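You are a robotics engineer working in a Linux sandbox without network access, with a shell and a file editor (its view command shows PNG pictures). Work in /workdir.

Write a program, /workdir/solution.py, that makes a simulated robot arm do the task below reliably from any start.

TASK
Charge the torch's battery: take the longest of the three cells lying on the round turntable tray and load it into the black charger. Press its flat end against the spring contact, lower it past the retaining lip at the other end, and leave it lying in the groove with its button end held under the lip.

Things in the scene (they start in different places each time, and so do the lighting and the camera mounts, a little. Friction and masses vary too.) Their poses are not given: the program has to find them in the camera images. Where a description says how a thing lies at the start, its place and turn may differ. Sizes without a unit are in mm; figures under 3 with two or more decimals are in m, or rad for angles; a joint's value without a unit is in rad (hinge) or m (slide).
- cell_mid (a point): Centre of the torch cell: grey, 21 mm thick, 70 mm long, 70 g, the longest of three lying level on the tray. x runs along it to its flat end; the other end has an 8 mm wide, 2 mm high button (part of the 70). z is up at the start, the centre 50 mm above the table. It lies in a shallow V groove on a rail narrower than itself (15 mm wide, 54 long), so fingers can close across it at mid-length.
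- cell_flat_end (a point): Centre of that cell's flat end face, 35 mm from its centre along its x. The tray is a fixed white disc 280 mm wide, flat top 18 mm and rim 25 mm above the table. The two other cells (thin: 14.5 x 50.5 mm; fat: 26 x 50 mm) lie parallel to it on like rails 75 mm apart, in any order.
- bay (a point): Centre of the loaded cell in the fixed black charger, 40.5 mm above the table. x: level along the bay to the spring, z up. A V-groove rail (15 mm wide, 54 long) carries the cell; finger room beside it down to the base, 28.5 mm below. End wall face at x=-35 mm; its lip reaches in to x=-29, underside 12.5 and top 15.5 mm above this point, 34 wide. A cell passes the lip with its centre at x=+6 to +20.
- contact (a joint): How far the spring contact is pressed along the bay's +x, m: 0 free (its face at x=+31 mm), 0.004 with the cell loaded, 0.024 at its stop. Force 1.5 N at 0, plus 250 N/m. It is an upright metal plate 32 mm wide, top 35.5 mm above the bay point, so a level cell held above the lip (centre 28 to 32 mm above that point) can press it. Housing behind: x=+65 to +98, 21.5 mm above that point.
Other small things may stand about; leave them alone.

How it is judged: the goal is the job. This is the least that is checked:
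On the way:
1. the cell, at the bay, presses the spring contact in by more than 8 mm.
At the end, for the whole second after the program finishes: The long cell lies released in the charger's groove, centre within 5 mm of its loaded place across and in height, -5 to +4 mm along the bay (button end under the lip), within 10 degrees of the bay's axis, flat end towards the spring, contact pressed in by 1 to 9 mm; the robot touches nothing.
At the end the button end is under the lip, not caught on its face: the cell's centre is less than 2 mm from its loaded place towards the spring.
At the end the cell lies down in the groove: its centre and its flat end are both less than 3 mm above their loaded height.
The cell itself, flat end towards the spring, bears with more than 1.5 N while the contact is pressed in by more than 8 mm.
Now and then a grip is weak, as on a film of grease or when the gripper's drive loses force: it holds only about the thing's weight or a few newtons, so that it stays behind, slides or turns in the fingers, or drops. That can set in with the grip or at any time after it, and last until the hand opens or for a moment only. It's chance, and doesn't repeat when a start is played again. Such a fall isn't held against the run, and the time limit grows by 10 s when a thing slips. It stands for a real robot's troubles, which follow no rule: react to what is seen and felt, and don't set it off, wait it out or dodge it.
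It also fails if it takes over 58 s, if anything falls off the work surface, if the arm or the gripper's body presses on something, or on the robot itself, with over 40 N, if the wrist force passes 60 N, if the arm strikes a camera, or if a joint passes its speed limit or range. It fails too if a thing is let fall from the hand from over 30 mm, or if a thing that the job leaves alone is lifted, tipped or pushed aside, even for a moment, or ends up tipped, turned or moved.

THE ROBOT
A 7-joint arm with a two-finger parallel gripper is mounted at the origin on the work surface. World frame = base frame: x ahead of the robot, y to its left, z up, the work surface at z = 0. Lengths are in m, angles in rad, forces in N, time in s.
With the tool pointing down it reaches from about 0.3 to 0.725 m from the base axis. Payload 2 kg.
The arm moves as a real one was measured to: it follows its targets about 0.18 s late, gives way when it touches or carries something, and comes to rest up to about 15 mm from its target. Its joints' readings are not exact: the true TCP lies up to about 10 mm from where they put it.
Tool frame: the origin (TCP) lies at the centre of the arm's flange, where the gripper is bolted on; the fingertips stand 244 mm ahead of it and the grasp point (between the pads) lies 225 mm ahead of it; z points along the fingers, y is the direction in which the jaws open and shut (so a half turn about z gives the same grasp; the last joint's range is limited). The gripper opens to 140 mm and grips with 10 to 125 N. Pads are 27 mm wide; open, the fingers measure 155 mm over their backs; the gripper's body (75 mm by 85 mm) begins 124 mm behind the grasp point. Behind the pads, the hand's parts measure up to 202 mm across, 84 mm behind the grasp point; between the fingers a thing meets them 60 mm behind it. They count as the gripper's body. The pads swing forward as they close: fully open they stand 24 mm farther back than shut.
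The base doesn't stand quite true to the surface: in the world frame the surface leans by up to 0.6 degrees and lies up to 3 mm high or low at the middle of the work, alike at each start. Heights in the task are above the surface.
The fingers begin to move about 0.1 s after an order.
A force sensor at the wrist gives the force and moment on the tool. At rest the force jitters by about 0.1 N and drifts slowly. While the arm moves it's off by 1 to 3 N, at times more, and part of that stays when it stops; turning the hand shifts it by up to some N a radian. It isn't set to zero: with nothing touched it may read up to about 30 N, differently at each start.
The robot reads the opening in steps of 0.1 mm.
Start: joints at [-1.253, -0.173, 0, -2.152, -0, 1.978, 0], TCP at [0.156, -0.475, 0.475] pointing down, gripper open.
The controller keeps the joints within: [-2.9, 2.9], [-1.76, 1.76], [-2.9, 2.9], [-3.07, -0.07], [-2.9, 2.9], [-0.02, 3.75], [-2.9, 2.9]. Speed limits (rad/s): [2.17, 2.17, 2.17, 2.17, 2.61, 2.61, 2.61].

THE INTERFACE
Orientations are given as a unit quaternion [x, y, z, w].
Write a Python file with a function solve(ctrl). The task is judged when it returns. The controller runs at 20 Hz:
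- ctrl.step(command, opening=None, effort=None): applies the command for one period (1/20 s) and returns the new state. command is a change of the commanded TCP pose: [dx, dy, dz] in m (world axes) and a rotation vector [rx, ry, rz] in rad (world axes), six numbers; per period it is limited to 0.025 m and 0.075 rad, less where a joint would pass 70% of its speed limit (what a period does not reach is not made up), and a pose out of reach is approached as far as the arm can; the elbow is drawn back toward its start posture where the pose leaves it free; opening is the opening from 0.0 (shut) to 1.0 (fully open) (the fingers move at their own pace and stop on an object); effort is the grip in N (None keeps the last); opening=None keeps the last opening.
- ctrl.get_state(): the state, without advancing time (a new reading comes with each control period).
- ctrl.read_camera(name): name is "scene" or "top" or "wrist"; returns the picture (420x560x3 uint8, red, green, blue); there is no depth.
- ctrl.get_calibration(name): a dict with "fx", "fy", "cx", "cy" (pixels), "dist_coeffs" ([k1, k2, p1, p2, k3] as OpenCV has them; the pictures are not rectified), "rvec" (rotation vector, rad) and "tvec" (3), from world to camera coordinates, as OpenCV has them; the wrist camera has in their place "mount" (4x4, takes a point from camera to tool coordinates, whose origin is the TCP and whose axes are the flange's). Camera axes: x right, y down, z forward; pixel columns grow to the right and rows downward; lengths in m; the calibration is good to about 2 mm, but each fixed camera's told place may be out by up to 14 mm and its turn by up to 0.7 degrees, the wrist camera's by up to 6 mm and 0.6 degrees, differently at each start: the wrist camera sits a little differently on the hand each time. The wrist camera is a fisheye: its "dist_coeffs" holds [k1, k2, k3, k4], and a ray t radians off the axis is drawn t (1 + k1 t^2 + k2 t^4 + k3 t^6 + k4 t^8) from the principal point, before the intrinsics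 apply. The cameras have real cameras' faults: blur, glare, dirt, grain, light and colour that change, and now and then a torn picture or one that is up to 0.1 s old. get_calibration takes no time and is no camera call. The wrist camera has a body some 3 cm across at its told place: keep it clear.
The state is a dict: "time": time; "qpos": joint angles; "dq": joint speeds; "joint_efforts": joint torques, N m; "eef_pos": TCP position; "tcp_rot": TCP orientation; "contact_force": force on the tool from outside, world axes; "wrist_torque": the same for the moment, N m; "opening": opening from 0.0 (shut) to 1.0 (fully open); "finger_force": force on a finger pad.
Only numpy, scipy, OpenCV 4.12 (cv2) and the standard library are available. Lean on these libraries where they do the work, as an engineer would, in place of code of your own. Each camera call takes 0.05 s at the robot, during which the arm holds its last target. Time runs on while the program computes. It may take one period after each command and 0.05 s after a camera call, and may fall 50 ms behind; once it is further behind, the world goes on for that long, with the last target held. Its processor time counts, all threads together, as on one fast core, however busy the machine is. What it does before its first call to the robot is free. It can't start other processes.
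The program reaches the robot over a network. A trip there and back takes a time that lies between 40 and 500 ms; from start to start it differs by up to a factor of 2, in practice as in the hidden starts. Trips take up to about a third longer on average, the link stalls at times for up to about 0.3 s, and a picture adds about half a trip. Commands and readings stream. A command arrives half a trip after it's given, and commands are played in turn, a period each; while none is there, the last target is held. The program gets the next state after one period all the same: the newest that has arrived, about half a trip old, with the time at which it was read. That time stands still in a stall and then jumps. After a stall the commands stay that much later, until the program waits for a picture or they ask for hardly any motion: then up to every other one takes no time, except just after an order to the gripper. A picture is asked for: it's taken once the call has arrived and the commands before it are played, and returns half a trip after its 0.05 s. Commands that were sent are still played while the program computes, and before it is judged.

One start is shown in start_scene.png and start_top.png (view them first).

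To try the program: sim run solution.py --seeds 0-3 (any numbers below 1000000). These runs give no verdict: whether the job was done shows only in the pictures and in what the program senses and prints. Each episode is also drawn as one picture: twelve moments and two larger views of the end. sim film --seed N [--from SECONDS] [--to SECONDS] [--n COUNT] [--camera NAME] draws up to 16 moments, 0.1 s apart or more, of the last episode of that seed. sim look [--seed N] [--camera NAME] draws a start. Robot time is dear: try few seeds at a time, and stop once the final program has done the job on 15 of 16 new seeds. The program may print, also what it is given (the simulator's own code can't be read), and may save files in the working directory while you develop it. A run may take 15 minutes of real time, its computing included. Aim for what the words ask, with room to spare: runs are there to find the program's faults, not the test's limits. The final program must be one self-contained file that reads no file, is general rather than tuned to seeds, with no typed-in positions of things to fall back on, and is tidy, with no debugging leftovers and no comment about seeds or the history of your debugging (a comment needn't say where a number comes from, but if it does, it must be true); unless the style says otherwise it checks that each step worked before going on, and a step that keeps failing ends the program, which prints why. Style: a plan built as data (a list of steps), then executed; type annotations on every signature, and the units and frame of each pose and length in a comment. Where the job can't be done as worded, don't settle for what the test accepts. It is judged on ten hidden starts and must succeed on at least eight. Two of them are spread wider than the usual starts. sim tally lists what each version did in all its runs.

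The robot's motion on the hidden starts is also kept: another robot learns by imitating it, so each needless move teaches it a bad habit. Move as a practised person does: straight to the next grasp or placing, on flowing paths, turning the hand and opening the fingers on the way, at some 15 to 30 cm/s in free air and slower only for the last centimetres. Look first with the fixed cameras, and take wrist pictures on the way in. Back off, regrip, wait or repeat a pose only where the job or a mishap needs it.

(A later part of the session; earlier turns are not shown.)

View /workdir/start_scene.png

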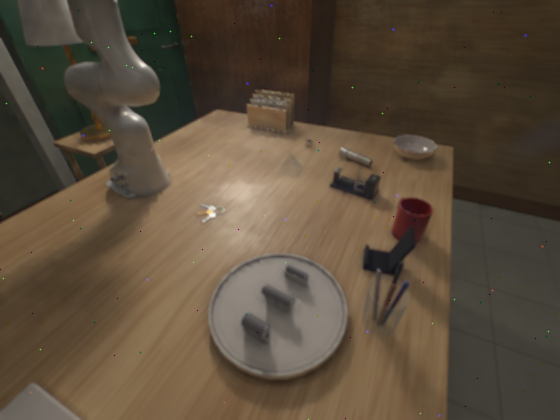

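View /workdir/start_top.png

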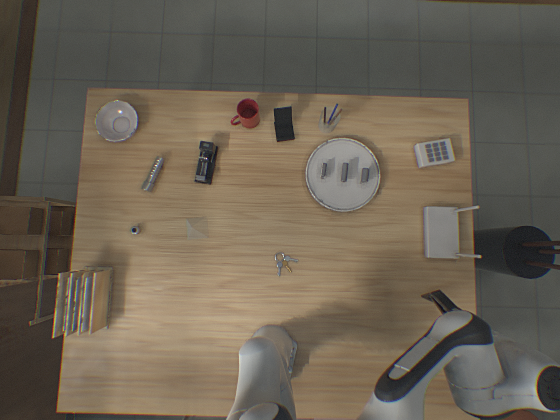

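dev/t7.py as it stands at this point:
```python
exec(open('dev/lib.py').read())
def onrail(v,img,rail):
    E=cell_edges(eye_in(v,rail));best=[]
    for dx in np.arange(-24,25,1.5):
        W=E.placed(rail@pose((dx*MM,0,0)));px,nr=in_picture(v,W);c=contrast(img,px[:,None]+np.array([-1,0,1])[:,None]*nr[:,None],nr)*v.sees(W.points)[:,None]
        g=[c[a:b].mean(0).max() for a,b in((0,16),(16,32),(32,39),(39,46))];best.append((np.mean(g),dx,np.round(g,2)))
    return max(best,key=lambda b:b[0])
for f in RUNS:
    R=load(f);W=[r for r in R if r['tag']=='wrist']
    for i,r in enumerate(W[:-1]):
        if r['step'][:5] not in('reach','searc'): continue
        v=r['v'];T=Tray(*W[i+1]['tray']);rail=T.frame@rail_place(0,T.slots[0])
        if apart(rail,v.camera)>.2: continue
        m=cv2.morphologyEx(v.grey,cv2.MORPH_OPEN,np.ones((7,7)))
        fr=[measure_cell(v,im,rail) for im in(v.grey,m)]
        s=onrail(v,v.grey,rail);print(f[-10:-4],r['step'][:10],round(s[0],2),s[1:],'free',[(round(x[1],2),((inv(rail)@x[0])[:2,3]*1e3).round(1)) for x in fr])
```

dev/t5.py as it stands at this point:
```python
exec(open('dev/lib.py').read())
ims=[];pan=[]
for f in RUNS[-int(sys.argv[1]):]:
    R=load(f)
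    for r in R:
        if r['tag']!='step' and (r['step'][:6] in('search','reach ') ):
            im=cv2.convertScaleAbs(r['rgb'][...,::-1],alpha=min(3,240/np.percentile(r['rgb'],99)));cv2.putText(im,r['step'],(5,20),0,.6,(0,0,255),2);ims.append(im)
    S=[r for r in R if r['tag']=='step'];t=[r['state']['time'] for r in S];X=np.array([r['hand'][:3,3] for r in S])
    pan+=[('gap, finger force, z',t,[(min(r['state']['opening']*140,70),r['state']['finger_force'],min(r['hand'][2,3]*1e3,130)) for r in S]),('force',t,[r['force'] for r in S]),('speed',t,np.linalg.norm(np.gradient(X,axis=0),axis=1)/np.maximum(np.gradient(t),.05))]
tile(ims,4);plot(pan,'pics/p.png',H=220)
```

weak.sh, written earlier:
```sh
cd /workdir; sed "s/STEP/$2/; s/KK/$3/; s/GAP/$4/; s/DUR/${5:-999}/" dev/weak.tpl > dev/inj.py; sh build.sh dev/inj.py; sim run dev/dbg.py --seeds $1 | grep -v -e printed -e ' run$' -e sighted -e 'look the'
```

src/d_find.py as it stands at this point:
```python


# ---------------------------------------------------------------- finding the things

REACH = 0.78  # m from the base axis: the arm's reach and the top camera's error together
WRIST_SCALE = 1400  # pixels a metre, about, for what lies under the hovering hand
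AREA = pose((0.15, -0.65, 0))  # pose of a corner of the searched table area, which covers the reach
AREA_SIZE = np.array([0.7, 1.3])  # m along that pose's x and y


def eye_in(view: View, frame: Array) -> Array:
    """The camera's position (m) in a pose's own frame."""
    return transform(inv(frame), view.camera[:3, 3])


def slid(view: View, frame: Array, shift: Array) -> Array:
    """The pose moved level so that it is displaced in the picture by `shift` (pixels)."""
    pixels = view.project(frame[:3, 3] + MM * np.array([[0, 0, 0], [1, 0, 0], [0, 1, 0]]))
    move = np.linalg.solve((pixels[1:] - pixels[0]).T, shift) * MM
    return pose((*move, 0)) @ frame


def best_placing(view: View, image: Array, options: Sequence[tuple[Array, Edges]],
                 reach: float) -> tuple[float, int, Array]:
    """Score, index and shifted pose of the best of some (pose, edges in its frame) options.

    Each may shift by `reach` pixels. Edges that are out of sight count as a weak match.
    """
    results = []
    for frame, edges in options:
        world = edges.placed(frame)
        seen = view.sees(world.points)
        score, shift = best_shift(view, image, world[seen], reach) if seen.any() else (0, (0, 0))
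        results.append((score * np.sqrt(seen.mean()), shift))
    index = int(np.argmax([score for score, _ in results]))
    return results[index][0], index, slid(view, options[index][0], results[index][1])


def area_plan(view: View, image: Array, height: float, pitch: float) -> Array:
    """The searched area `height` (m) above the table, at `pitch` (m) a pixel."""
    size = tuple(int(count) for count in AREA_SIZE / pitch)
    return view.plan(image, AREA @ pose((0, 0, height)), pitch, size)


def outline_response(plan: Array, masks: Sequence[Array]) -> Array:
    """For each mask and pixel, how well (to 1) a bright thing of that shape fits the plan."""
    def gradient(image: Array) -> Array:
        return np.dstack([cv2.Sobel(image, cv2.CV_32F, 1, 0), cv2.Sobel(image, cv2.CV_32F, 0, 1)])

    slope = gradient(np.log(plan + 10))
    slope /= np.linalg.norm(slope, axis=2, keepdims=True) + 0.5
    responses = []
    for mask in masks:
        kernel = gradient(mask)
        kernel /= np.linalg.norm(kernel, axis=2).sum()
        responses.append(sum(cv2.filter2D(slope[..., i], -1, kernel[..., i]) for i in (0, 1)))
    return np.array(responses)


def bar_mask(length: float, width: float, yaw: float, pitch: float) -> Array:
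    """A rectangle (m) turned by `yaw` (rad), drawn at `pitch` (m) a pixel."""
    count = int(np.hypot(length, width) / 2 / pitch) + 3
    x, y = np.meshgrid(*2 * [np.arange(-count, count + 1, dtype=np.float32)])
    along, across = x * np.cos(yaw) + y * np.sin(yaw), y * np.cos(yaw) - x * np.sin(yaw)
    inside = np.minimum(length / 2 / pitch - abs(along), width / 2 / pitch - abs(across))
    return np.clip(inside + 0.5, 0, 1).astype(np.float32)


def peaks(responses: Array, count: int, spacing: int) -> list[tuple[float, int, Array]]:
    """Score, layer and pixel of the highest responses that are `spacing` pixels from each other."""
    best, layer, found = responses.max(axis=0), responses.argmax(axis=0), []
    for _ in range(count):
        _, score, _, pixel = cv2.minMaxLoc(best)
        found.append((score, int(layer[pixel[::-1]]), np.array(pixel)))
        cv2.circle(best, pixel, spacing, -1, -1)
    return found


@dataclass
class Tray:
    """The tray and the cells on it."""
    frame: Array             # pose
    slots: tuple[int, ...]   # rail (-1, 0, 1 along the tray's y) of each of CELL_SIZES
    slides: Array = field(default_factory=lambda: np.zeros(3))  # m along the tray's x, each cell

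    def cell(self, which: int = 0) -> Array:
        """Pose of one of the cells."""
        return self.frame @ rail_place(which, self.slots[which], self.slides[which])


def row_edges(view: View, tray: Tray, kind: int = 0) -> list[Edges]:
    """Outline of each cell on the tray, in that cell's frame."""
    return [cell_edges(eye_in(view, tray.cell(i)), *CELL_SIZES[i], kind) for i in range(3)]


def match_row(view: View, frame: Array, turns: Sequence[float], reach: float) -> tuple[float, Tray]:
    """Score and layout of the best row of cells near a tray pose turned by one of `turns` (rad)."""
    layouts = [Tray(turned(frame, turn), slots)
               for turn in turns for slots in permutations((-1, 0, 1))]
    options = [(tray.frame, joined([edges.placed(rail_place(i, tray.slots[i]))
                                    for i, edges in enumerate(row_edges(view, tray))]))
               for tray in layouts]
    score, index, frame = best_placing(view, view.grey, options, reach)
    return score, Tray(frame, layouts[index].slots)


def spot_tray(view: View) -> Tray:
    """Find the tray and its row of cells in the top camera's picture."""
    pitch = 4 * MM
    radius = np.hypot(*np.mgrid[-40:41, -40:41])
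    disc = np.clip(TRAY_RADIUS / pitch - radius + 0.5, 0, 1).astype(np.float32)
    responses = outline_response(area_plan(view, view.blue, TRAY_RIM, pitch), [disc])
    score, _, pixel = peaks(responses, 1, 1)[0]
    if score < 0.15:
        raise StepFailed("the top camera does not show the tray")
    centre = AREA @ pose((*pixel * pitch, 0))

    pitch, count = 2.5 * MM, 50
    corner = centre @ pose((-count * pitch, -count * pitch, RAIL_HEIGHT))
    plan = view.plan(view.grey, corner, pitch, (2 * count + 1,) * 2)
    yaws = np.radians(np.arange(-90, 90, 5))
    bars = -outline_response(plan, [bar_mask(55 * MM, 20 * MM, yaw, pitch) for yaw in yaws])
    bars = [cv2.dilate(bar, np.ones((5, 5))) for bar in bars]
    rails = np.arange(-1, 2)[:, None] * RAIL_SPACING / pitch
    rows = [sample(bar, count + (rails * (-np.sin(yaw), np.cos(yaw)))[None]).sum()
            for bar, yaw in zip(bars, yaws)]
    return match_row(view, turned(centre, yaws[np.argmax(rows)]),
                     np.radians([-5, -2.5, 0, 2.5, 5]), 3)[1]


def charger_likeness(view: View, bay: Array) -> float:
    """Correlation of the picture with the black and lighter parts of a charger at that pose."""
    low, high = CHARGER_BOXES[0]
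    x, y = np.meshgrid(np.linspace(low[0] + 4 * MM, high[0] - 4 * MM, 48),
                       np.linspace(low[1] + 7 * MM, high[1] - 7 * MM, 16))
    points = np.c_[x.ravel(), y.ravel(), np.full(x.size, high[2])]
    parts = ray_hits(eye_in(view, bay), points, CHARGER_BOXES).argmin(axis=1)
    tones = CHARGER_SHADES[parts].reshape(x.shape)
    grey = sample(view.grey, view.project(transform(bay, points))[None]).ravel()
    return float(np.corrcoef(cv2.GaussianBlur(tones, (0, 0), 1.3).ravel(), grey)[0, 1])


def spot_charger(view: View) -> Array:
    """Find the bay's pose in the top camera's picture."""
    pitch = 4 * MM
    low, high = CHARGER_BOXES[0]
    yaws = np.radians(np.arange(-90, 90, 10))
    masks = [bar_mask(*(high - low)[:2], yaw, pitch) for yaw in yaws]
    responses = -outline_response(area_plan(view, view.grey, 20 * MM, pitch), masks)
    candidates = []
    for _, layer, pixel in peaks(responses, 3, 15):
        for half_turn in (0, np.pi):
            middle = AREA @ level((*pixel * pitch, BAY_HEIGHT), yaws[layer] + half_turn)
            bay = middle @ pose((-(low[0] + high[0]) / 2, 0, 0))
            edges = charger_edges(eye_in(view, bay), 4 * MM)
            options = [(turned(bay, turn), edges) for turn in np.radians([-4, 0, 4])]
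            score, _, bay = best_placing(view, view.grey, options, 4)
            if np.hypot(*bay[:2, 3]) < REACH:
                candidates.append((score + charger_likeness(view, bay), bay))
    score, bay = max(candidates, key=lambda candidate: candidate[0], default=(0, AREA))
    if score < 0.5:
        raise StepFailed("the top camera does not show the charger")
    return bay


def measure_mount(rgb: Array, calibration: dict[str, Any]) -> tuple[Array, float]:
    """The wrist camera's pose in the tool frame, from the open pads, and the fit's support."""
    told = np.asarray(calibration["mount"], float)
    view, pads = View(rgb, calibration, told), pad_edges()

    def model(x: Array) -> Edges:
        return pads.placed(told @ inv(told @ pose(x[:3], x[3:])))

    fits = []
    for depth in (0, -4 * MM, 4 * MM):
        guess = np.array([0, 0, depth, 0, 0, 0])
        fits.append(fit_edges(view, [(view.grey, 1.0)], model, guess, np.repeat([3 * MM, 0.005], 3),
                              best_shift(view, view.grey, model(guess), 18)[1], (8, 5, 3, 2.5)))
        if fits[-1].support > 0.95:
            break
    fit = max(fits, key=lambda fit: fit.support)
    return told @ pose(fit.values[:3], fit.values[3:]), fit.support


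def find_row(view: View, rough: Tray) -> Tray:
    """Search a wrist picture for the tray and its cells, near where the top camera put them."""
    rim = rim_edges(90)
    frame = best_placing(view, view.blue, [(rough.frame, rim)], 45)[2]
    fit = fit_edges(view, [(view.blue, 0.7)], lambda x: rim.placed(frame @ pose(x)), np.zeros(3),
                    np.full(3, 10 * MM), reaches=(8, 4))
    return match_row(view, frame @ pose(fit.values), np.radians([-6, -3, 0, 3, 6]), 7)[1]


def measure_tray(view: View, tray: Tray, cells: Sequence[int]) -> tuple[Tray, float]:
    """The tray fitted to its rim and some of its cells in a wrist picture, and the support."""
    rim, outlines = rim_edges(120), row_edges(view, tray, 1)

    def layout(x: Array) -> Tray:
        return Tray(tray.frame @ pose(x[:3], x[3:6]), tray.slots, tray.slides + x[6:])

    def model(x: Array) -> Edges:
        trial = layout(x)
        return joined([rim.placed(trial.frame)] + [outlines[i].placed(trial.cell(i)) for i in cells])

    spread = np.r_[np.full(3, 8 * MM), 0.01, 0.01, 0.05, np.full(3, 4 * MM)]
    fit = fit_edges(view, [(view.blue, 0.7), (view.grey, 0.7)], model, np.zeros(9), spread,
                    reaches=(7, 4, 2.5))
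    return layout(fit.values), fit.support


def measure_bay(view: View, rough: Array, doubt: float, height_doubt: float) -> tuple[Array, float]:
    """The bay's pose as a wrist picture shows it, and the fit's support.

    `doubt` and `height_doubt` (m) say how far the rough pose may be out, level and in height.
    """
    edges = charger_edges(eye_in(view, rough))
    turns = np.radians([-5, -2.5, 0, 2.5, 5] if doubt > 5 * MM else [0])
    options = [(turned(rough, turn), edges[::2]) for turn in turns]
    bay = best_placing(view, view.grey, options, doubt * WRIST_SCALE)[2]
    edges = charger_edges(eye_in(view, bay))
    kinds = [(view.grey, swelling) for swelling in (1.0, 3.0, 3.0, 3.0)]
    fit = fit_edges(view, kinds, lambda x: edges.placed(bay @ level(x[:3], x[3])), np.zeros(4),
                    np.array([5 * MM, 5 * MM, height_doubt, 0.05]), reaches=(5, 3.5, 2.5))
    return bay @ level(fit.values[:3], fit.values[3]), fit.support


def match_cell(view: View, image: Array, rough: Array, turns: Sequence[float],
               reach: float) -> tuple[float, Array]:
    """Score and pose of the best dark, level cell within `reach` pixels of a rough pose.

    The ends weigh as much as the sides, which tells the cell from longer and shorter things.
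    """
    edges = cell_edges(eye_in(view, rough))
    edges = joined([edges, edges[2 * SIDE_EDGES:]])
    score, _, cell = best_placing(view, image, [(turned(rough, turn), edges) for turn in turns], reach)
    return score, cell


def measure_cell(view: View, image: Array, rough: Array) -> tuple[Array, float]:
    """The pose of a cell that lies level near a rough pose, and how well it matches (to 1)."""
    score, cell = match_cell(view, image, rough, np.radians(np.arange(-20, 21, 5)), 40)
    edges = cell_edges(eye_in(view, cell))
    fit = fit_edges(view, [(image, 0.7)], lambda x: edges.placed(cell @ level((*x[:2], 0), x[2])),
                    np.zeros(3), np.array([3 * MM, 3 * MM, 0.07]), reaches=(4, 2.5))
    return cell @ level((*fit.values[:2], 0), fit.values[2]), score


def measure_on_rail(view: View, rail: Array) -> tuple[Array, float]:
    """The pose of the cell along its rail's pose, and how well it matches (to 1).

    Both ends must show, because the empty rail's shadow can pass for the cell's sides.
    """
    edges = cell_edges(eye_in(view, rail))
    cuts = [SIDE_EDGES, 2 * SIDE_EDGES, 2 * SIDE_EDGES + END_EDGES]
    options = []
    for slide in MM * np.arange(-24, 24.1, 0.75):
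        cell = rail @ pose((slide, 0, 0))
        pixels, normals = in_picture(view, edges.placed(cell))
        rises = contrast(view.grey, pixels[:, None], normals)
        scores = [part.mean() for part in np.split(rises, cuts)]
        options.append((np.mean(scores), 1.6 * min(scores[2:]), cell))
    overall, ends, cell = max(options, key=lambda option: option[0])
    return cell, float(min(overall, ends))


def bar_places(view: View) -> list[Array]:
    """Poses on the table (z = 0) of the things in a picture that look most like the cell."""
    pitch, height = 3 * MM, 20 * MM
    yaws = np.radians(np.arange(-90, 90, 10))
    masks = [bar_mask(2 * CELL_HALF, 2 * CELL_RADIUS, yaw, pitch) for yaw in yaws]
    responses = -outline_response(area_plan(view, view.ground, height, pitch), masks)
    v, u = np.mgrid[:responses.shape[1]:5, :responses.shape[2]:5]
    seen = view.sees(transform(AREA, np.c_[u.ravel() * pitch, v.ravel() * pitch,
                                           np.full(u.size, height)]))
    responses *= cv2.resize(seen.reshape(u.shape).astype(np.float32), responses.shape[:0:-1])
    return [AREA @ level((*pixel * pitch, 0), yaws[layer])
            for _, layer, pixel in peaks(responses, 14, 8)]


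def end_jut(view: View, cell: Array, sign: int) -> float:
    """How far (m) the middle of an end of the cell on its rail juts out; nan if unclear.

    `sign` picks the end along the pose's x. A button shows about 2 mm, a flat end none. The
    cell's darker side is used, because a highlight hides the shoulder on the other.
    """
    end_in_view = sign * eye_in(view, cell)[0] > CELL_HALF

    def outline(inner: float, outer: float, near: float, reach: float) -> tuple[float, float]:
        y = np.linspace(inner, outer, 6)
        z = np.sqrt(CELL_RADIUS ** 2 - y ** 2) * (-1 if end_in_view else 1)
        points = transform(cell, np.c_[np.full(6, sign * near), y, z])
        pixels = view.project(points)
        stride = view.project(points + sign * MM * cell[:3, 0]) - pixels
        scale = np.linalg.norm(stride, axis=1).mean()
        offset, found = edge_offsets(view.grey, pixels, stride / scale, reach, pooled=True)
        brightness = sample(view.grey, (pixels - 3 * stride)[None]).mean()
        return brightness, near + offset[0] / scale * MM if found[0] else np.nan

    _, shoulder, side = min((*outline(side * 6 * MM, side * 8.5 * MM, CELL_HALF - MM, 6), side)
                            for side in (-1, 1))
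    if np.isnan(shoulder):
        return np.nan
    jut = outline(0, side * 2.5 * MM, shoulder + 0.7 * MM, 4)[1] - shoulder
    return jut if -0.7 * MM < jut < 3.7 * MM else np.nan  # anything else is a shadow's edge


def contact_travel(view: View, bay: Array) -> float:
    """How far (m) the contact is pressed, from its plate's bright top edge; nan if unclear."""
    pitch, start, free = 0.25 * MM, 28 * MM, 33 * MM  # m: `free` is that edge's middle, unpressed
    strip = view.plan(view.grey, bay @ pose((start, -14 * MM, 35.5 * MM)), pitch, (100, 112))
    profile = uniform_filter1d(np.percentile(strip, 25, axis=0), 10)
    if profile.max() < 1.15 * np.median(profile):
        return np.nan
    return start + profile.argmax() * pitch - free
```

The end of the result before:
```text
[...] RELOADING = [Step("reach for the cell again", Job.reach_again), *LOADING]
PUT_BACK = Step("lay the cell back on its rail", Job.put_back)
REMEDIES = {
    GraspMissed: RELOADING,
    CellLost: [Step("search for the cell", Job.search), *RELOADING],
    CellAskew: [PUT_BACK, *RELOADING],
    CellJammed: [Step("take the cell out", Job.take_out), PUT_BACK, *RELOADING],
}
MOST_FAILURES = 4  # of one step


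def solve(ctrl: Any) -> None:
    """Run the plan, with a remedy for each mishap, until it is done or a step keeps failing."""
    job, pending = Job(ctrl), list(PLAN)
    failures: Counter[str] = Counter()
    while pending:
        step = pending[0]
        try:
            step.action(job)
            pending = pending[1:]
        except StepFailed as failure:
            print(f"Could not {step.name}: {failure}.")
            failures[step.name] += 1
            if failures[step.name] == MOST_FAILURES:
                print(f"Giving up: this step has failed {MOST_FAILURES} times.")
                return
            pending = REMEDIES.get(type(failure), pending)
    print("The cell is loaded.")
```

```bash
cd /workdir && sed -n 295,322p src/f_job.py; cat dev/t6.py dev/lib.py dev/wrap.py dev/flip.py; ls data | tail -30
```

View /workdir/pics/film_20_16.png

View /workdir/pics/film_21_19.png

```text
            raise failure("the fingers did not close firmly on the cell")
        self.holding, self.firm_gap = True, 0.0

    def open_fingers(self, gap: float) -> None:
        """Let go, opening to `gap` (m), and stop leaning on what was touched."""
        self.holding = False
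        self.arm.set_gap(gap)
        self.follow([self.arm.goal] * 4, learn=False)

    # ------------------------------------------------------------ the steps

    def survey(self) -> None:
        """Find the tray and the charger from above, and the wrist camera's place on the hand."""
        self.start_view = self.top_view()
        asked = self.arm.state["time"]
        rgb = self.arm.picture("wrist")
        trip = (self.arm.state["time"] - asked - PERIOD) / 1.5  # s, there and back
        self.arm.lag = int(np.clip(round(min(trip, asked - PERIOD) / PERIOD + 1.5), 2, 13))
        self.mount, support = measure_mount(rgb, self.calibrations["wrist"])
        note('  mount',support*100,self.arm.lag) #DEV
        if support < 0.7:
            raise StepFailed("the wrist camera does not show the fingers")
        self.tray, self.bay = spot_tray(self.start_view), spot_charger(self.start_view)
        self.cell = self.tray.cell()

    def reach_over_tray(self) -> None:
        """Go over the longest cell and measure it, with the tray, from close by."""
        self.hover_over_cell()
exec(open('dev/lib.py').read())
ims=[]
for f in RUNS[-int(sys.argv[1]):]:
    R=load(f);W=[r for r in R if r['tag']=='wrist']
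    for i,r in enumerate(W):
        if r['step'][:5] not in('reach','carry'): continue
        v=r['v'];C=v.blocks[-1][0] if r['step'][0]=='c' else W[i+1]['cell']
        if r['step'].startswith('reach for'): C=measure_cell(v,v.grey if apart(C,r['tray'][0])<.14 else v.ground,r['cell'])[0]
        P=C@pose((-.045,-.02,0))@pose((0,0,0),np.array([1,1,0])*np.pi/2**.5)
        im=v.plan(r['rgb'],P,.0002,(200,450))[...,::-1];im=cv2.convertScaleAbs(im,alpha=min(3,240/np.percentile(im,99)))
        cv2.putText(im,r['step'][:9]+' %d'%(eye_in(v,C)[0]*1e3),(0,12),0,.45,(0,0,255))
        for k,g in enumerate((v.grey,v.ground)): cv2.putText(im,'%.1f %.1f'%(end_jut(v,g,C,-1)*1e3,end_jut(v,g,C,1)*1e3),(50,220+20*k),0,.55,(0,255,255),2)
        ims.append(im)
tile(ims,8)
exec(open('/workdir/dev/vis.py').read())
sys.path.insert(0,'/workdir/dev');from plot import plot
def note(*a): pass
def load(f):
    d=pickle.load(open(f,'rb'))
    for r in d['rec']:
        if r['tag']!='step':
            r['v']=View(r['rgb'],d['cal'][r['tag']],r['camera']);r['v'].blocks=r['blocks']
    return d['rec']
def pics(R,name): return [r for r in R if r['tag']=='wrist' and r['step'].startswith(name)]
RUNS=sorted(glob.glob('/workdir/data/r_*'))

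def note(*a): print(*[np.round(x,1) if isinstance(x,(np.ndarray,float,np.floating)) else x for x in a])
import pickle,time,traceback
_solve=solve;REC=[];J=[]
_wv=Job.wrist_view;_tv=Job.top_view;_st=Arm.step;_in=Job.__init__
def _init(s,c): _in(s,c);J.append(s)
def _snap(s,v,tag):
    REC.append(dict(tag=tag,step=CUR[0],rgb=v.rgb,camera=v.camera,blocks=v.blocks,state=s.arm.state,offsets=s.arm.offsets,**{k:(lambda x:(x.frame,x.slots,x.slides) if k=='tray' else x.held if k=='grip' else x)(getattr(s,k)) for k in('tray','bay','cell','grip','mount') if hasattr(s,k)}));return v
def _step(s,h,l=True):
    HOOK(J[0]);_st(s,h,l);REC.append(dict(tag='step',step=CUR[0],goal=h,hand=s.hand,state=s.state,force=s.force,cmd=s.commanded))
Job.__init__=_init;Job.wrist_view=lambda s:_snap(s,_wv(s),'wrist');Job.top_view=lambda s:_snap(s,_tv(s),'top');Arm.step=_step
CUR=['',0]
def _named(st):
    a=st.action
    def f(j): CUR[:]=[st.name,len(REC)];a(j)
    object.__setattr__(st,'action',f)
for _s in {id(x):x for l in [PLAN,*REMEDIES.values()] for x in l}.values(): _named(_s)
def HOOK(j): pass
def solve(ctrl):
    try: _solve(ctrl)
    except Exception: print(traceback.format_exc())
    finally:
        fn='/workdir/data/r_%d.pkl'%int(time.time()*1000);pickle.dump(dict(cal=J[0].calibrations,rec=REC),open(fn,'wb'));print(fn)
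def flipit(j):
    j.cell=turned(j.cell,np.pi);j.hover_over_cell();j.sightings=j.sightings*2;j.grasp();j.put_back()
    j.follow(path_through(j.arm.goal,raised(j.tray.cell(),.1),[],.2,.1));j.tray.slides[0]=0;j.cell=j.tray.cell();print('  >> flipped',j.arm.state['time'])
PLAN[2:2]=[Step('flip',flipit),Step('reach over the tray',Job.reach_over_tray)];_named(PLAN[2]);_named(PLAN[3])
n_1799218855588.pkl
n_1799218856403.pkl
n_1799218858370.pkl
p0_1799217168636.pkl
r_1799219566458.pkl
r_1799219578942.pkl
r_1799219580321.pkl
r_1799219585191.pkl
r_1799219670180.pkl
r_1799219690118.pkl
r_1799219709709.pkl
r_1799219730489.pkl
r_1799219751186.pkl
r_1799219769121.pkl
r_1799219962510.pkl
r_1799220005844.pkl
r_1799220222349.pkl
r_1799220294566.pkl
r_1799220468455.pkl
r_1799220575775.pkl
survey.pkl
```

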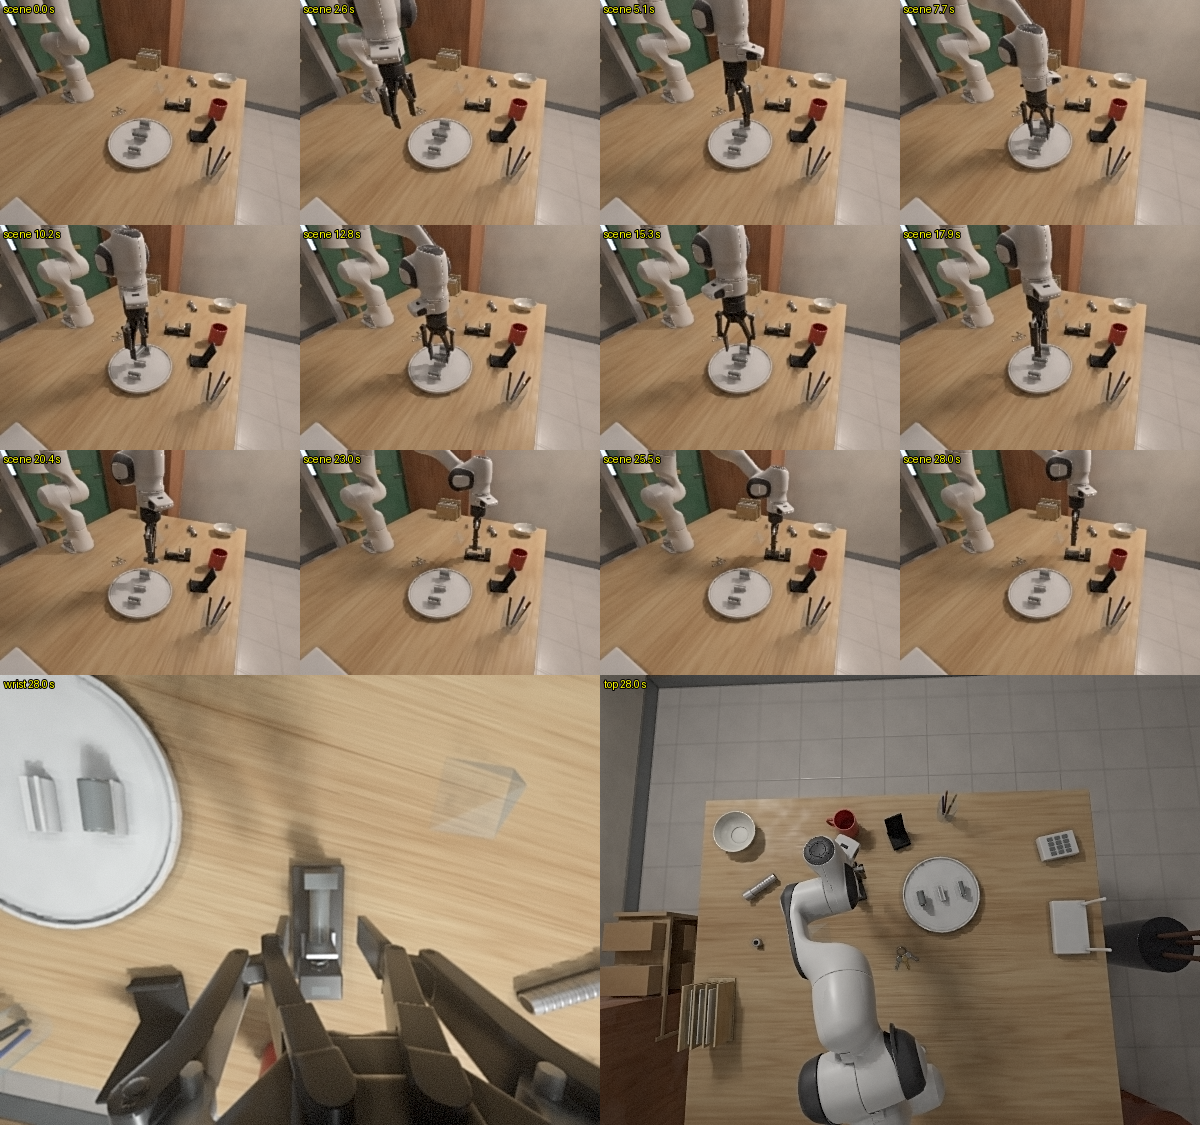

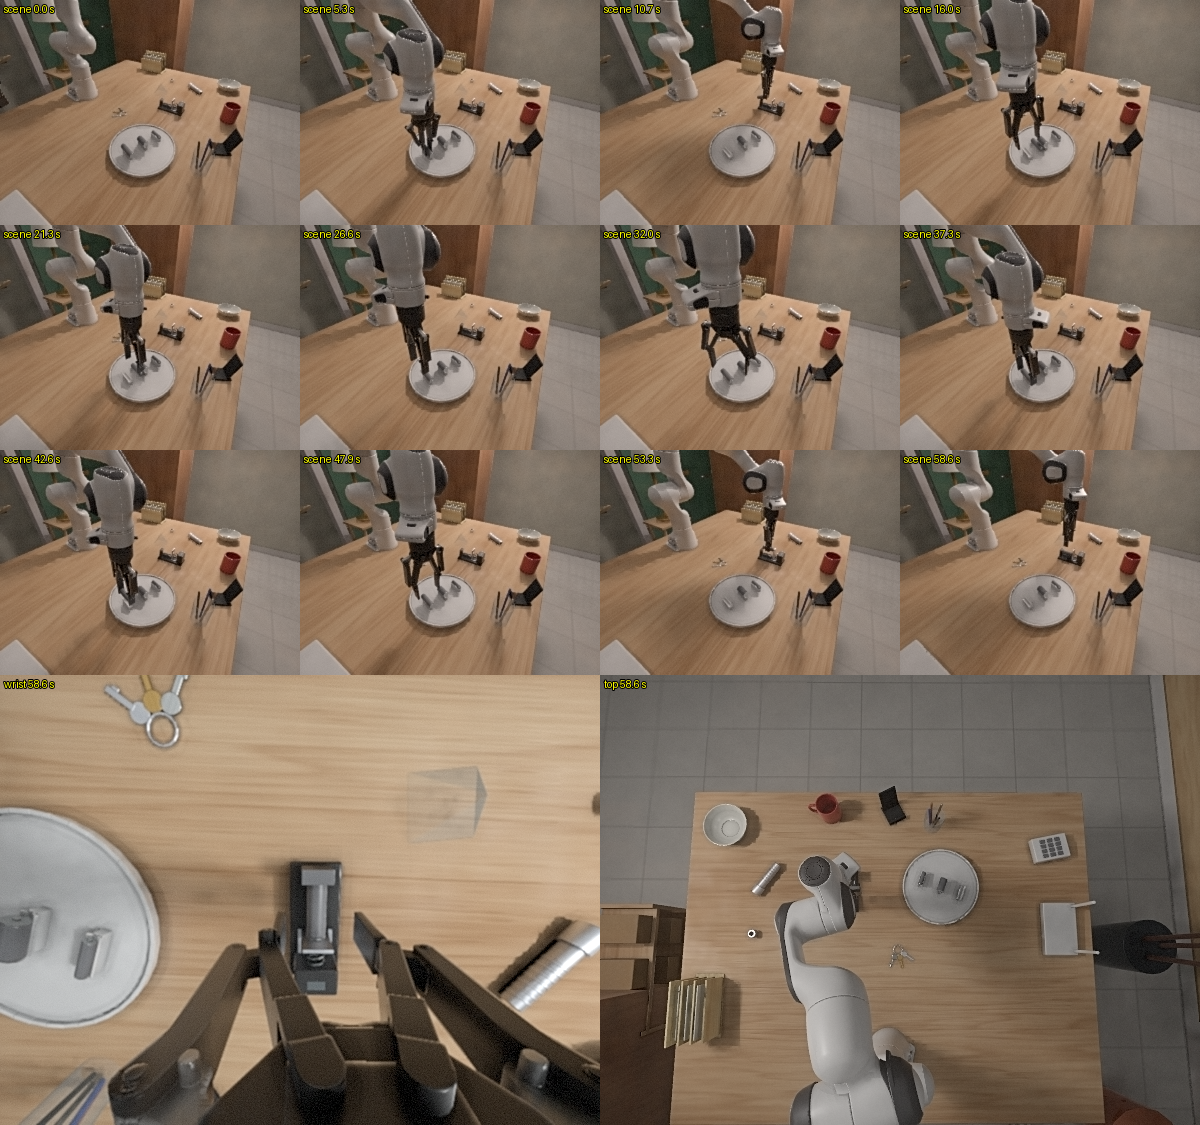

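```bash
cd /workdir && cat dev/vis.py; cat > dev/t7.py <<'E'
exec(open('dev/lib.py').read())
ims=[]
for n,f in enumerate(RUNS):
    R=load(f);W=[r for r in R if r['tag']=='wrist']
    for i,r in enumerate(W):
        if r['step'] not in('reach over the tray',) : continue
        if i+1>=len(W): 
            C=measure_tray(r['v'],find_row(r['v'],Tray(*r['tray'])),range(3))[0].cell()
        else: C=W[i+1]['cell']
        v=r['v']
        P=C@pose((-.045,-.02,0))@pose((0,0,0),np.array([1,1,0])*np.pi/2**.5)
        im=v.plan(r['rgb'],P,.0002,(200,450))[...,::-1];im=cv2.convertScaleAbs(im,alpha=min(3,240/np.percentile(im,99)))
        cv2.putText(im,'%d %d'%(n,eye_in(v,C)[0]*1e3),(0,12),0,.45,(0,0,255))
        cv2.putText(im,'%.1f %.1f'%(end_jut(v,C,-1)*1e3,end_jut(v,C,1)*1e3),(50,220),0,.55,(0,255,255),2)
        ims.append(im)
tile(ims,9)
E
python3 dev/t7.py
```

View /workdir/pics/m.png

```text
import sys,types,glob,cv2,numpy as np,pickle
src=''.join(open(f).read() for f in sorted(glob.glob('/workdir/src/*.py')))
exec(src)
np.set_printoptions(linewidth=200,suppress=True,precision=2)
def draw(view,edges,box=None,f=3,gain=1.3):
    px,n=in_picture(view,edges); s=view.sees(edges.points)
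    if box is None:
        lo=np.clip(px.min(0)-15,0,None).astype(int);hi=(px.max(0)+15).astype(int)
    else: lo=np.array(box[:2]);hi=lo+box[2:]
    im=cv2.copyMakeBorder(view.rgb,0,400,0,400,0)[lo[1]:hi[1],lo[0]:hi[0],::-1]
    im=cv2.resize(cv2.convertScaleAbs(im,alpha=min(3,240/np.percentile(im,99))),None,fx=f,fy=f,interpolation=cv2.INTER_CUBIC)
    for p,m,ok in zip((px-lo+.5)*f-.5,n,s):
        cv2.circle(im,tuple((p*16).astype(int)),20,(0,255,0) if ok else (0,0,255),-1,cv2.LINE_AA,4)
        if ok: cv2.line(im,tuple((p*16).astype(int)),tuple(((p+m*4)*16).astype(int)),(255,0,0),1,cv2.LINE_AA,4)
    return im
def tile(ims,n,fn='pics/m.png'):
    H=max(i.shape[0] for i in ims);W=max(i.shape[1] for i in ims)
    ims=[cv2.copyMakeBorder(i,0,H-i.shape[0],0,W-i.shape[1],0) for i in ims]; ims+=[ims[0]*0]*(-len(ims)%n)
    cv2.imwrite(fn,np.vstack([np.hstack(ims[i:i+n]) for i in range(0,len(ims),n)]))
SV=pickle.load(open('/workdir/data/survey.pkl','rb'))
def look(n,s): return np.ascontiguousarray(cv2.imread(f'/workdir/looks/{n}_{s}.png')[...,::-1])
```

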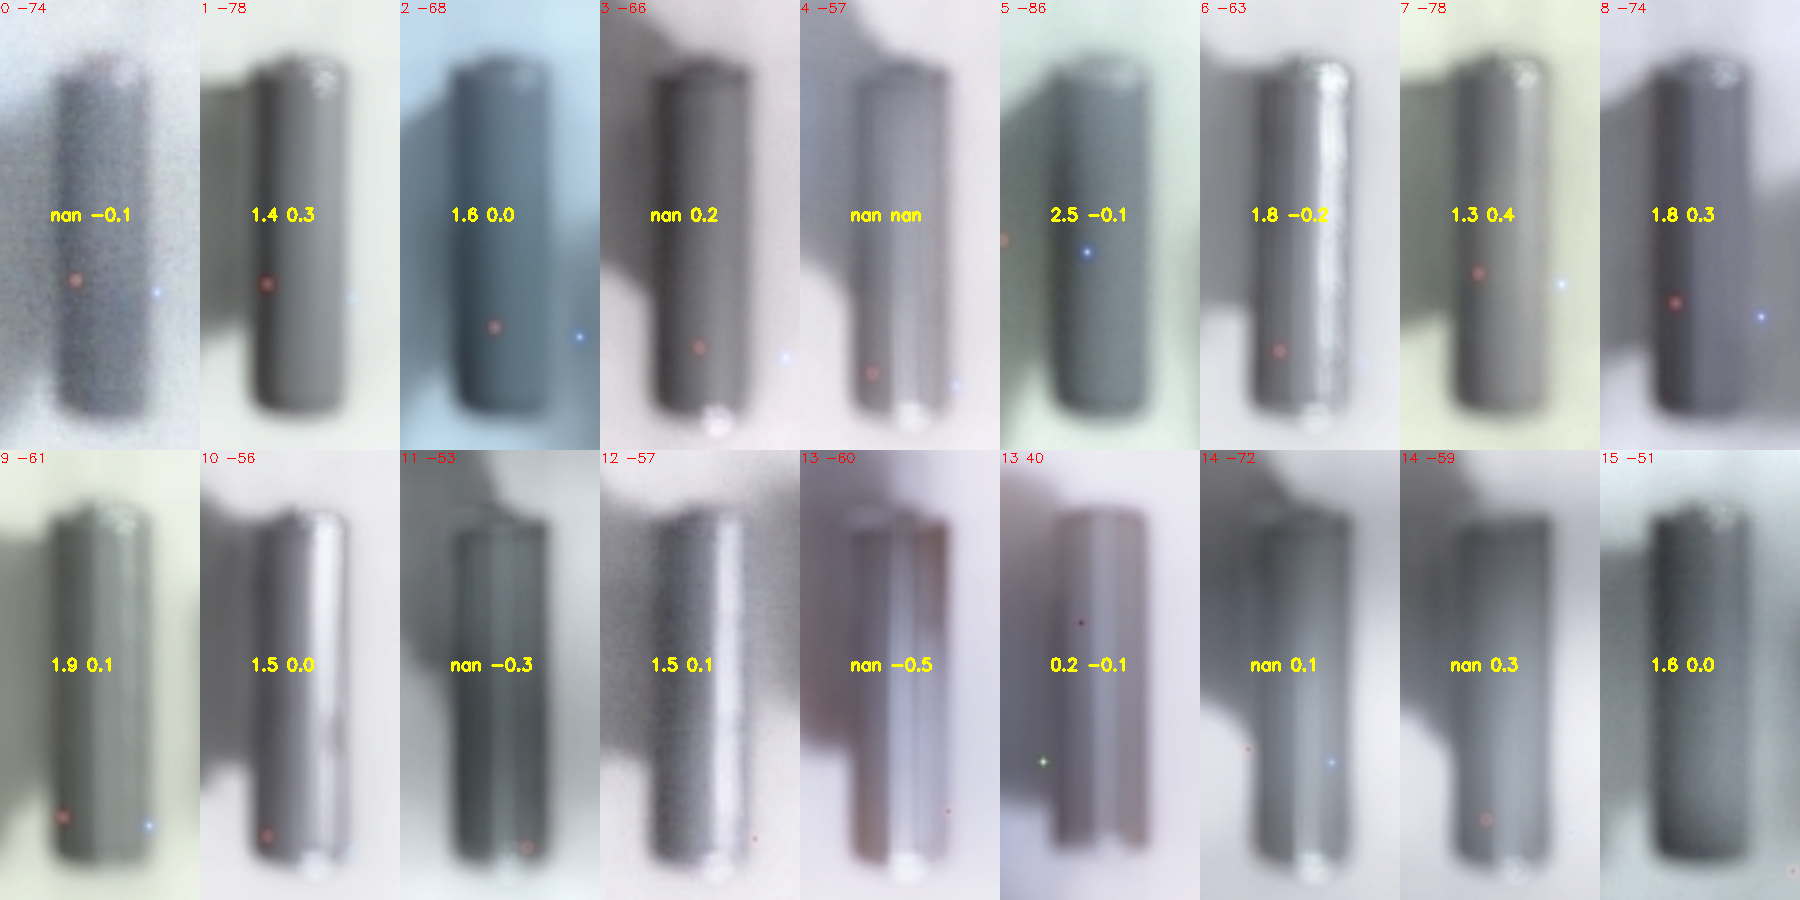

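```bash
cd /workdir && cat > dev/t8.py <<'E'
exec(open('dev/lib.py').read())
def jut2(view,cell,sign):
    end_in_view = sign * eye_in(view, cell)[0] > CELL_HALF
    def outline(inner, outer, near, reach):
        y = np.linspace(inner, outer, 6)
        z = np.sqrt(CELL_RADIUS ** 2 - y ** 2) * (-1 if end_in_view else 1)
        points = transform(cell, np.c_[np.full(6, sign * near), y, z])
        pixels = view.project(points)
        stride = view.project(points + sign * MM * cell[:3, 0]) - pixels
        scale = np.linalg.norm(stride, axis=1).mean()
        offset, found = edge_offsets(view.grey, pixels, stride / scale, reach, pooled=True)
        x=offset[0]/scale
        ins=sample(view.grey, (pixels +(x- 2) * stride)[None]).mean();out=sample(view.grey, (pixels +(x+2) * stride)[None]).mean()
        return ins,out, near + x * MM if found[0] else np.nan
    o=[]
    for side in(-1,1):
        i,u,sh=outline(side * 6 * MM, side * 8.5 * MM, CELL_HALF - MM, 6)
        i2,u2,m=outline(0, side * 2.5 * MM, sh + 0.7 * MM, 4) if sh==sh else (0,0,np.nan)
        o.append('[%3.0f %3.0f sh %4.1f | %3.0f %3.0f jut %4.1f]'%(i,u,sh*1e3,i2,u2,(m-sh)*1e3))
    return ' '.join(o)
ims=[]
for n,f in enumerate(RUNS):
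    R=load(f);W=[r for r in R if r['tag']=='wrist']
    for i,r in enumerate(W):
        if r['step'][:5]!='reach' : continue
        if i+1>=len(W): 
            C=measure_tray(r['v'],find_row(r['v'],Tray(*r['tray'])),range(3))[0].cell()
        else: C=W[i+1]['cell']
        v=r['v']
        if r['step'][6]=='f':
            T=Tray(*r['tray'])
            if apart(r['cell'],T.cell())>.03 or abs((inv(T.cell())@r['cell'])[1,3])>.005: continue
            C,s=measure_on_rail(v,r['cell'])
            if s<.23: continue
        sg=int(np.sign(eye_in(v,C)[0]))
        print(n,r['step'][6:9],'%4d'%(eye_in(v,C)[0]*1e3),'%4.1f'%(end_jut(v,C,sg)*1e3),jut2(v,C,sg))
E
python3 dev/t8.py
```

```text
0 ove  -74  nan [146 152 sh  nan |   0   0 jut  nan] [137 145 sh  nan |   0   0 jut  nan]
1 ove  -78  1.4 [ 72 140 sh 30.6 |  88 143 jut  1.4] [129 154 sh 32.6 | 104 147 jut -0.2]
1 for  -67  1.2 [ 72 139 sh 31.3 |  88 140 jut  1.2] [122 149 sh 32.2 | 112 147 jut  0.7]
2 ove  -68  1.6 [ 69 118 sh 30.8 |  78 121 jut  1.6] [104 130 sh 32.5 |  83 125 jut  0.3]
2 for  -70  1.3 [ 74 120 sh 30.8 |  78 118 jut  1.3] [106 133 sh 33.1 |  85 127 jut  0.0]
3 ove  -66  nan [ 60  81 sh 38.0 |  92  97 jut  nan] [ 56  85 sh 31.6 |  47  84 jut  1.2]
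3 for  -65  nan [ 59  83 sh 38.8 |  72  91 jut  nan] [ 57  85 sh 31.1 |  50  86 jut  1.3]
4 ove  -57  nan [101 120 sh 37.5 | 105 142 jut  nan] [ 95 139 sh 31.2 |  86 138 jut  1.5]
5 ove  -86  2.5 [ 87 127 sh 30.4 | 106 136 jut  2.5] [123 140 sh 32.8 | 106 134 jut -0.3]
6 ove  -63  1.8 [ 80 136 sh 30.6 |  91 140 jut  1.8] [143 150 sh 33.3 | 100 141 jut -0.7]
7 ove  -78  1.3 [ 51  85 sh 31.3 |  53  85 jut  1.3] [ 77  92 sh 33.2 |  62  85 jut -0.8]
8 ove  -74  1.8 [ 46  79 sh 30.8 |  53  81 jut  1.8] [ 74  88 sh 33.1 |  59  82 jut -0.4]
9 ove  -61  1.9 [ 70 126 sh 31.1 |  86 129 jut  1.9] [127 145 sh 34.0 | 106 133 jut -0.8]
10 ove  -56  1.5 [ 72 140 sh 30.4 |  82 143 jut  1.5] [145 158 sh 33.1 | 107 150 jut -0.9]
10 for  -60  0.7 [ 79 138 sh 31.6 |  82 142 jut  0.7] [143 157 sh 33.4 | 105 148 jut -0.7]
10 for   34  0.1 [ 69 139 sh 33.4 |  95 140 jut  0.1] [128 147 sh 33.5 | 117 145 jut  nan]
11 ove  -53  nan [ 57  57 sh  nan |   0   0 jut  nan] [ 54  95 sh 30.7 |  60  88 jut  2.7]
12 ove  -57  1.5 [ 77 138 sh 31.4 |  81 138 jut  1.5] [122 138 sh 34.2 |  94 141 jut -0.9]
12 for  -53 -0.6 [ 77 141 sh 30.4 |  73 132 jut  0.8] [121 142 sh 33.2 |  83 145 jut -0.6]
12 for  -55  1.4 [ 77 131 sh 30.5 |  76 133 jut  1.4] [121 140 sh 33.5 |  80 138 jut -1.0]
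13 ove  -60  nan [ 80  86 sh 35.7 |  87 109 jut -2.0] [ 81 135 sh 30.4 |  82 120 jut  2.3]
13 ove   40 -0.1 [ 79 126 sh 34.3 | 100 135 jut -0.1] [103 143 sh 34.2 | 104 130 jut -2.5]
14 ove  -72  nan [ 53  68 sh  nan |   0   0 jut  nan] [ 74 113 sh 31.9 |  72 111 jut  1.6]
14 ove  -59  nan [ 56  76 sh  nan |   0   0 jut  nan] [ 73 120 sh 31.4 |  75 113 jut -0.4]
15 ove  -51  1.6 [ 38  85 sh 31.4 |  52  87 jut  1.6] [ 79  95 sh 34.3 |  66  92 jut -0.7]
15 for  -53  0.2 [ 52  91 sh 32.4 |  54  87 jut  0.2] [ 74  95 sh 29.4 |  64  88 jut  3.4]
15 for   38  1.4 [ 52 100 sh 33.4 |  53  98 jut  1.4] [ 76  97 sh 34.5 |  57 100 jut  1.3]
15 for   18  0.4 [ 66 102 sh 32.1 |  49  85 jut  2.9] [ 56  83 sh 34.5 |  39  82 jut  0.4]
15 for  -55  1.5 [ 48  95 sh 31.4 |  56  92 jut  1.5] [ 88 103 sh 34.4 |  69  97 jut -0.9]
```

```bash
cd /workdir && python3 - <<'E'
import re
p='src/d_find.py';s=open(p).read()
old=s[s.index("def end_jut("):s.index("def contact_travel(")]
new='''def end_jut(view: View, cell: Array, sign: int) -> float:
    """How far (m) the middle of an end of the cell on its rail juts out; nan if unclear.

    `sign` picks the end along the pose's x. A button shows about 2 mm, a flat end none. The
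    clearer of the end's two shoulders is used, as a highlight or a shadow may hide the other.
    """
    end_in_view = sign * eye_in(view, cell)[0] > CELL_HALF

    def outline(inner: float, outer: float, near: float, reach: float) -> tuple[float, float]:
        """Clearness and distance (m) from the centre of the end's outline between two y's (m)."""
        y = np.linspace(inner, outer, 6)
        z = np.sqrt(CELL_RADIUS ** 2 - y ** 2) * (-1 if end_in_view else 1)
        points = transform(cell, np.c_[np.full(6, sign * near), y, z])
        pixels = view.project(points)
        stride = view.project(points + sign * MM * cell[:3, 0]) - pixels
        scale = np.linalg.norm(stride, axis=1).mean()
        offset, found = edge_offsets(view.grey, pixels, stride / scale, reach, pooled=True)
        strides = offset[0] / scale
        inside, outside = (sample(view.grey, (pixels + (strides + side) * stride)[None]).mean()
                           for side in (-2, 2))
        return (outside / (inside + 1), near + strides * MM) if found[0] else (0.0, np.nan)

    _, shoulder, side = max((*outline(side * 6 * MM, side * 8.5 * MM, CELL_HALF - MM, 6), side)
                            for side in (-1, 1))
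    if np.isnan(shoulder):
        return np.nan
    jut = outline(0, side * 2.5 * MM, shoulder + 0.7 * MM, 4)[1] - shoulder
    return jut if -0.7 * MM < jut < 3.7 * MM else np.nan  # anything else is a shadow's edge


'''
s=s.replace(old,new);open(p,'w').write(s)
E
python3 dev/t8.py | cut -c1-16; python3 dev/t5.py 1
```

View /workdir/pics/p.png

```bash
cd /workdir && sim film --seed 19 --from 8 --to 19 --n 16 --camera wrist
```

```text
0 ove  -74  nan 
1 ove  -78  1.4 
1 for  -67  1.2 
2 ove  -68  1.6 
2 for  -70  1.3 
3 ove  -66  1.2 
3 for  -65  1.3 
4 ove  -57  1.5 
5 ove  -86  2.5 
6 ove  -63  1.8 
7 ove  -78  1.3 
8 ove  -74  1.8 
9 ove  -61  1.9 
10 ove  -56  1.5
10 for  -60  0.7
10 for   34  0.1
11 ove  -53  2.7
12 ove  -57  1.5
12 for  -53  0.8
12 for  -55  1.4
13 ove  -60  2.3
13 ove   40 -0.1
14 ove  -72  1.6
14 ove  -59 -0.4
15 ove  -51  1.6
15 for  -53  0.2
15 for   38  1.4
15 for   18  2.9
15 for  -55  1.5
```

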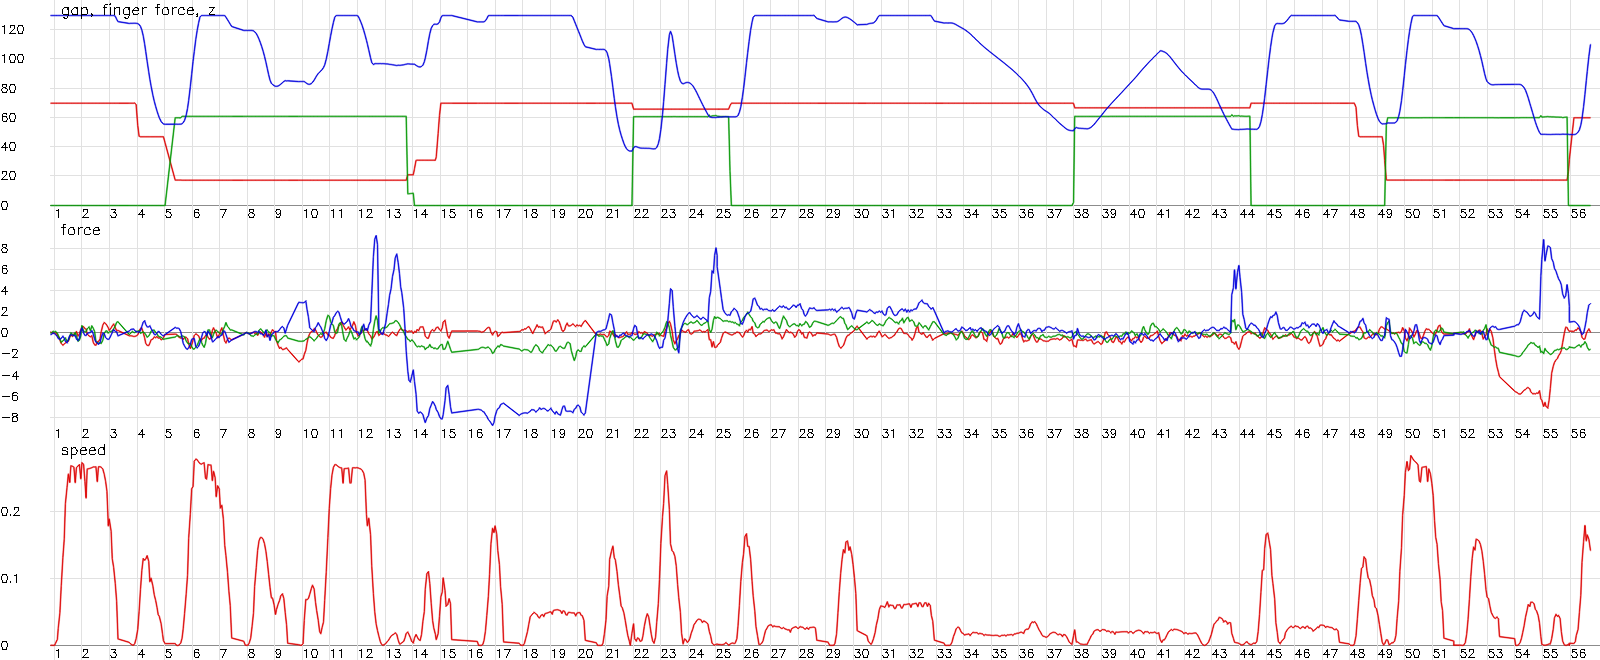

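```text
picture: /workdir/pics/part_2_19.png
```

View /workdir/pics/part_2_19.png

```bash
cd /workdir && sim film --seed 19 --from 7 --to 17 --n 16 --camera scene; cat weak.sh; cat dev/weak*.py
```

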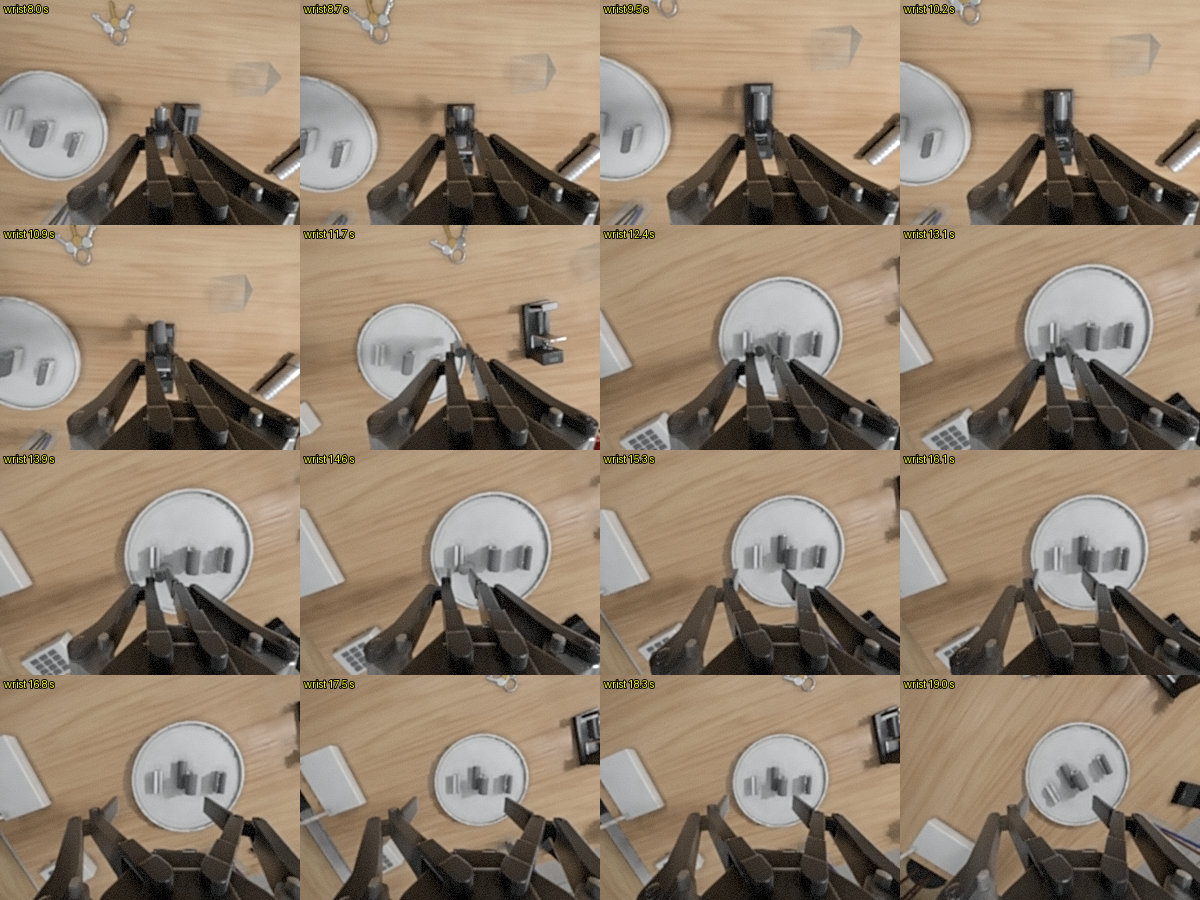

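```text
picture: /workdir/pics/part_3_19.png
cd /workdir; sed "s/STEP/$2/; s/KK/$3/; s/GAP/$4/; s/DUR/${5:-999}/" dev/weak.tpl > dev/inj.py; sh build.sh dev/inj.py; sim run dev/dbg.py --seeds $1 | grep -v -e printed -e ' run$' -e sighted -e 'look the'
cat: 'dev/weak*.py': No such file or directory
```

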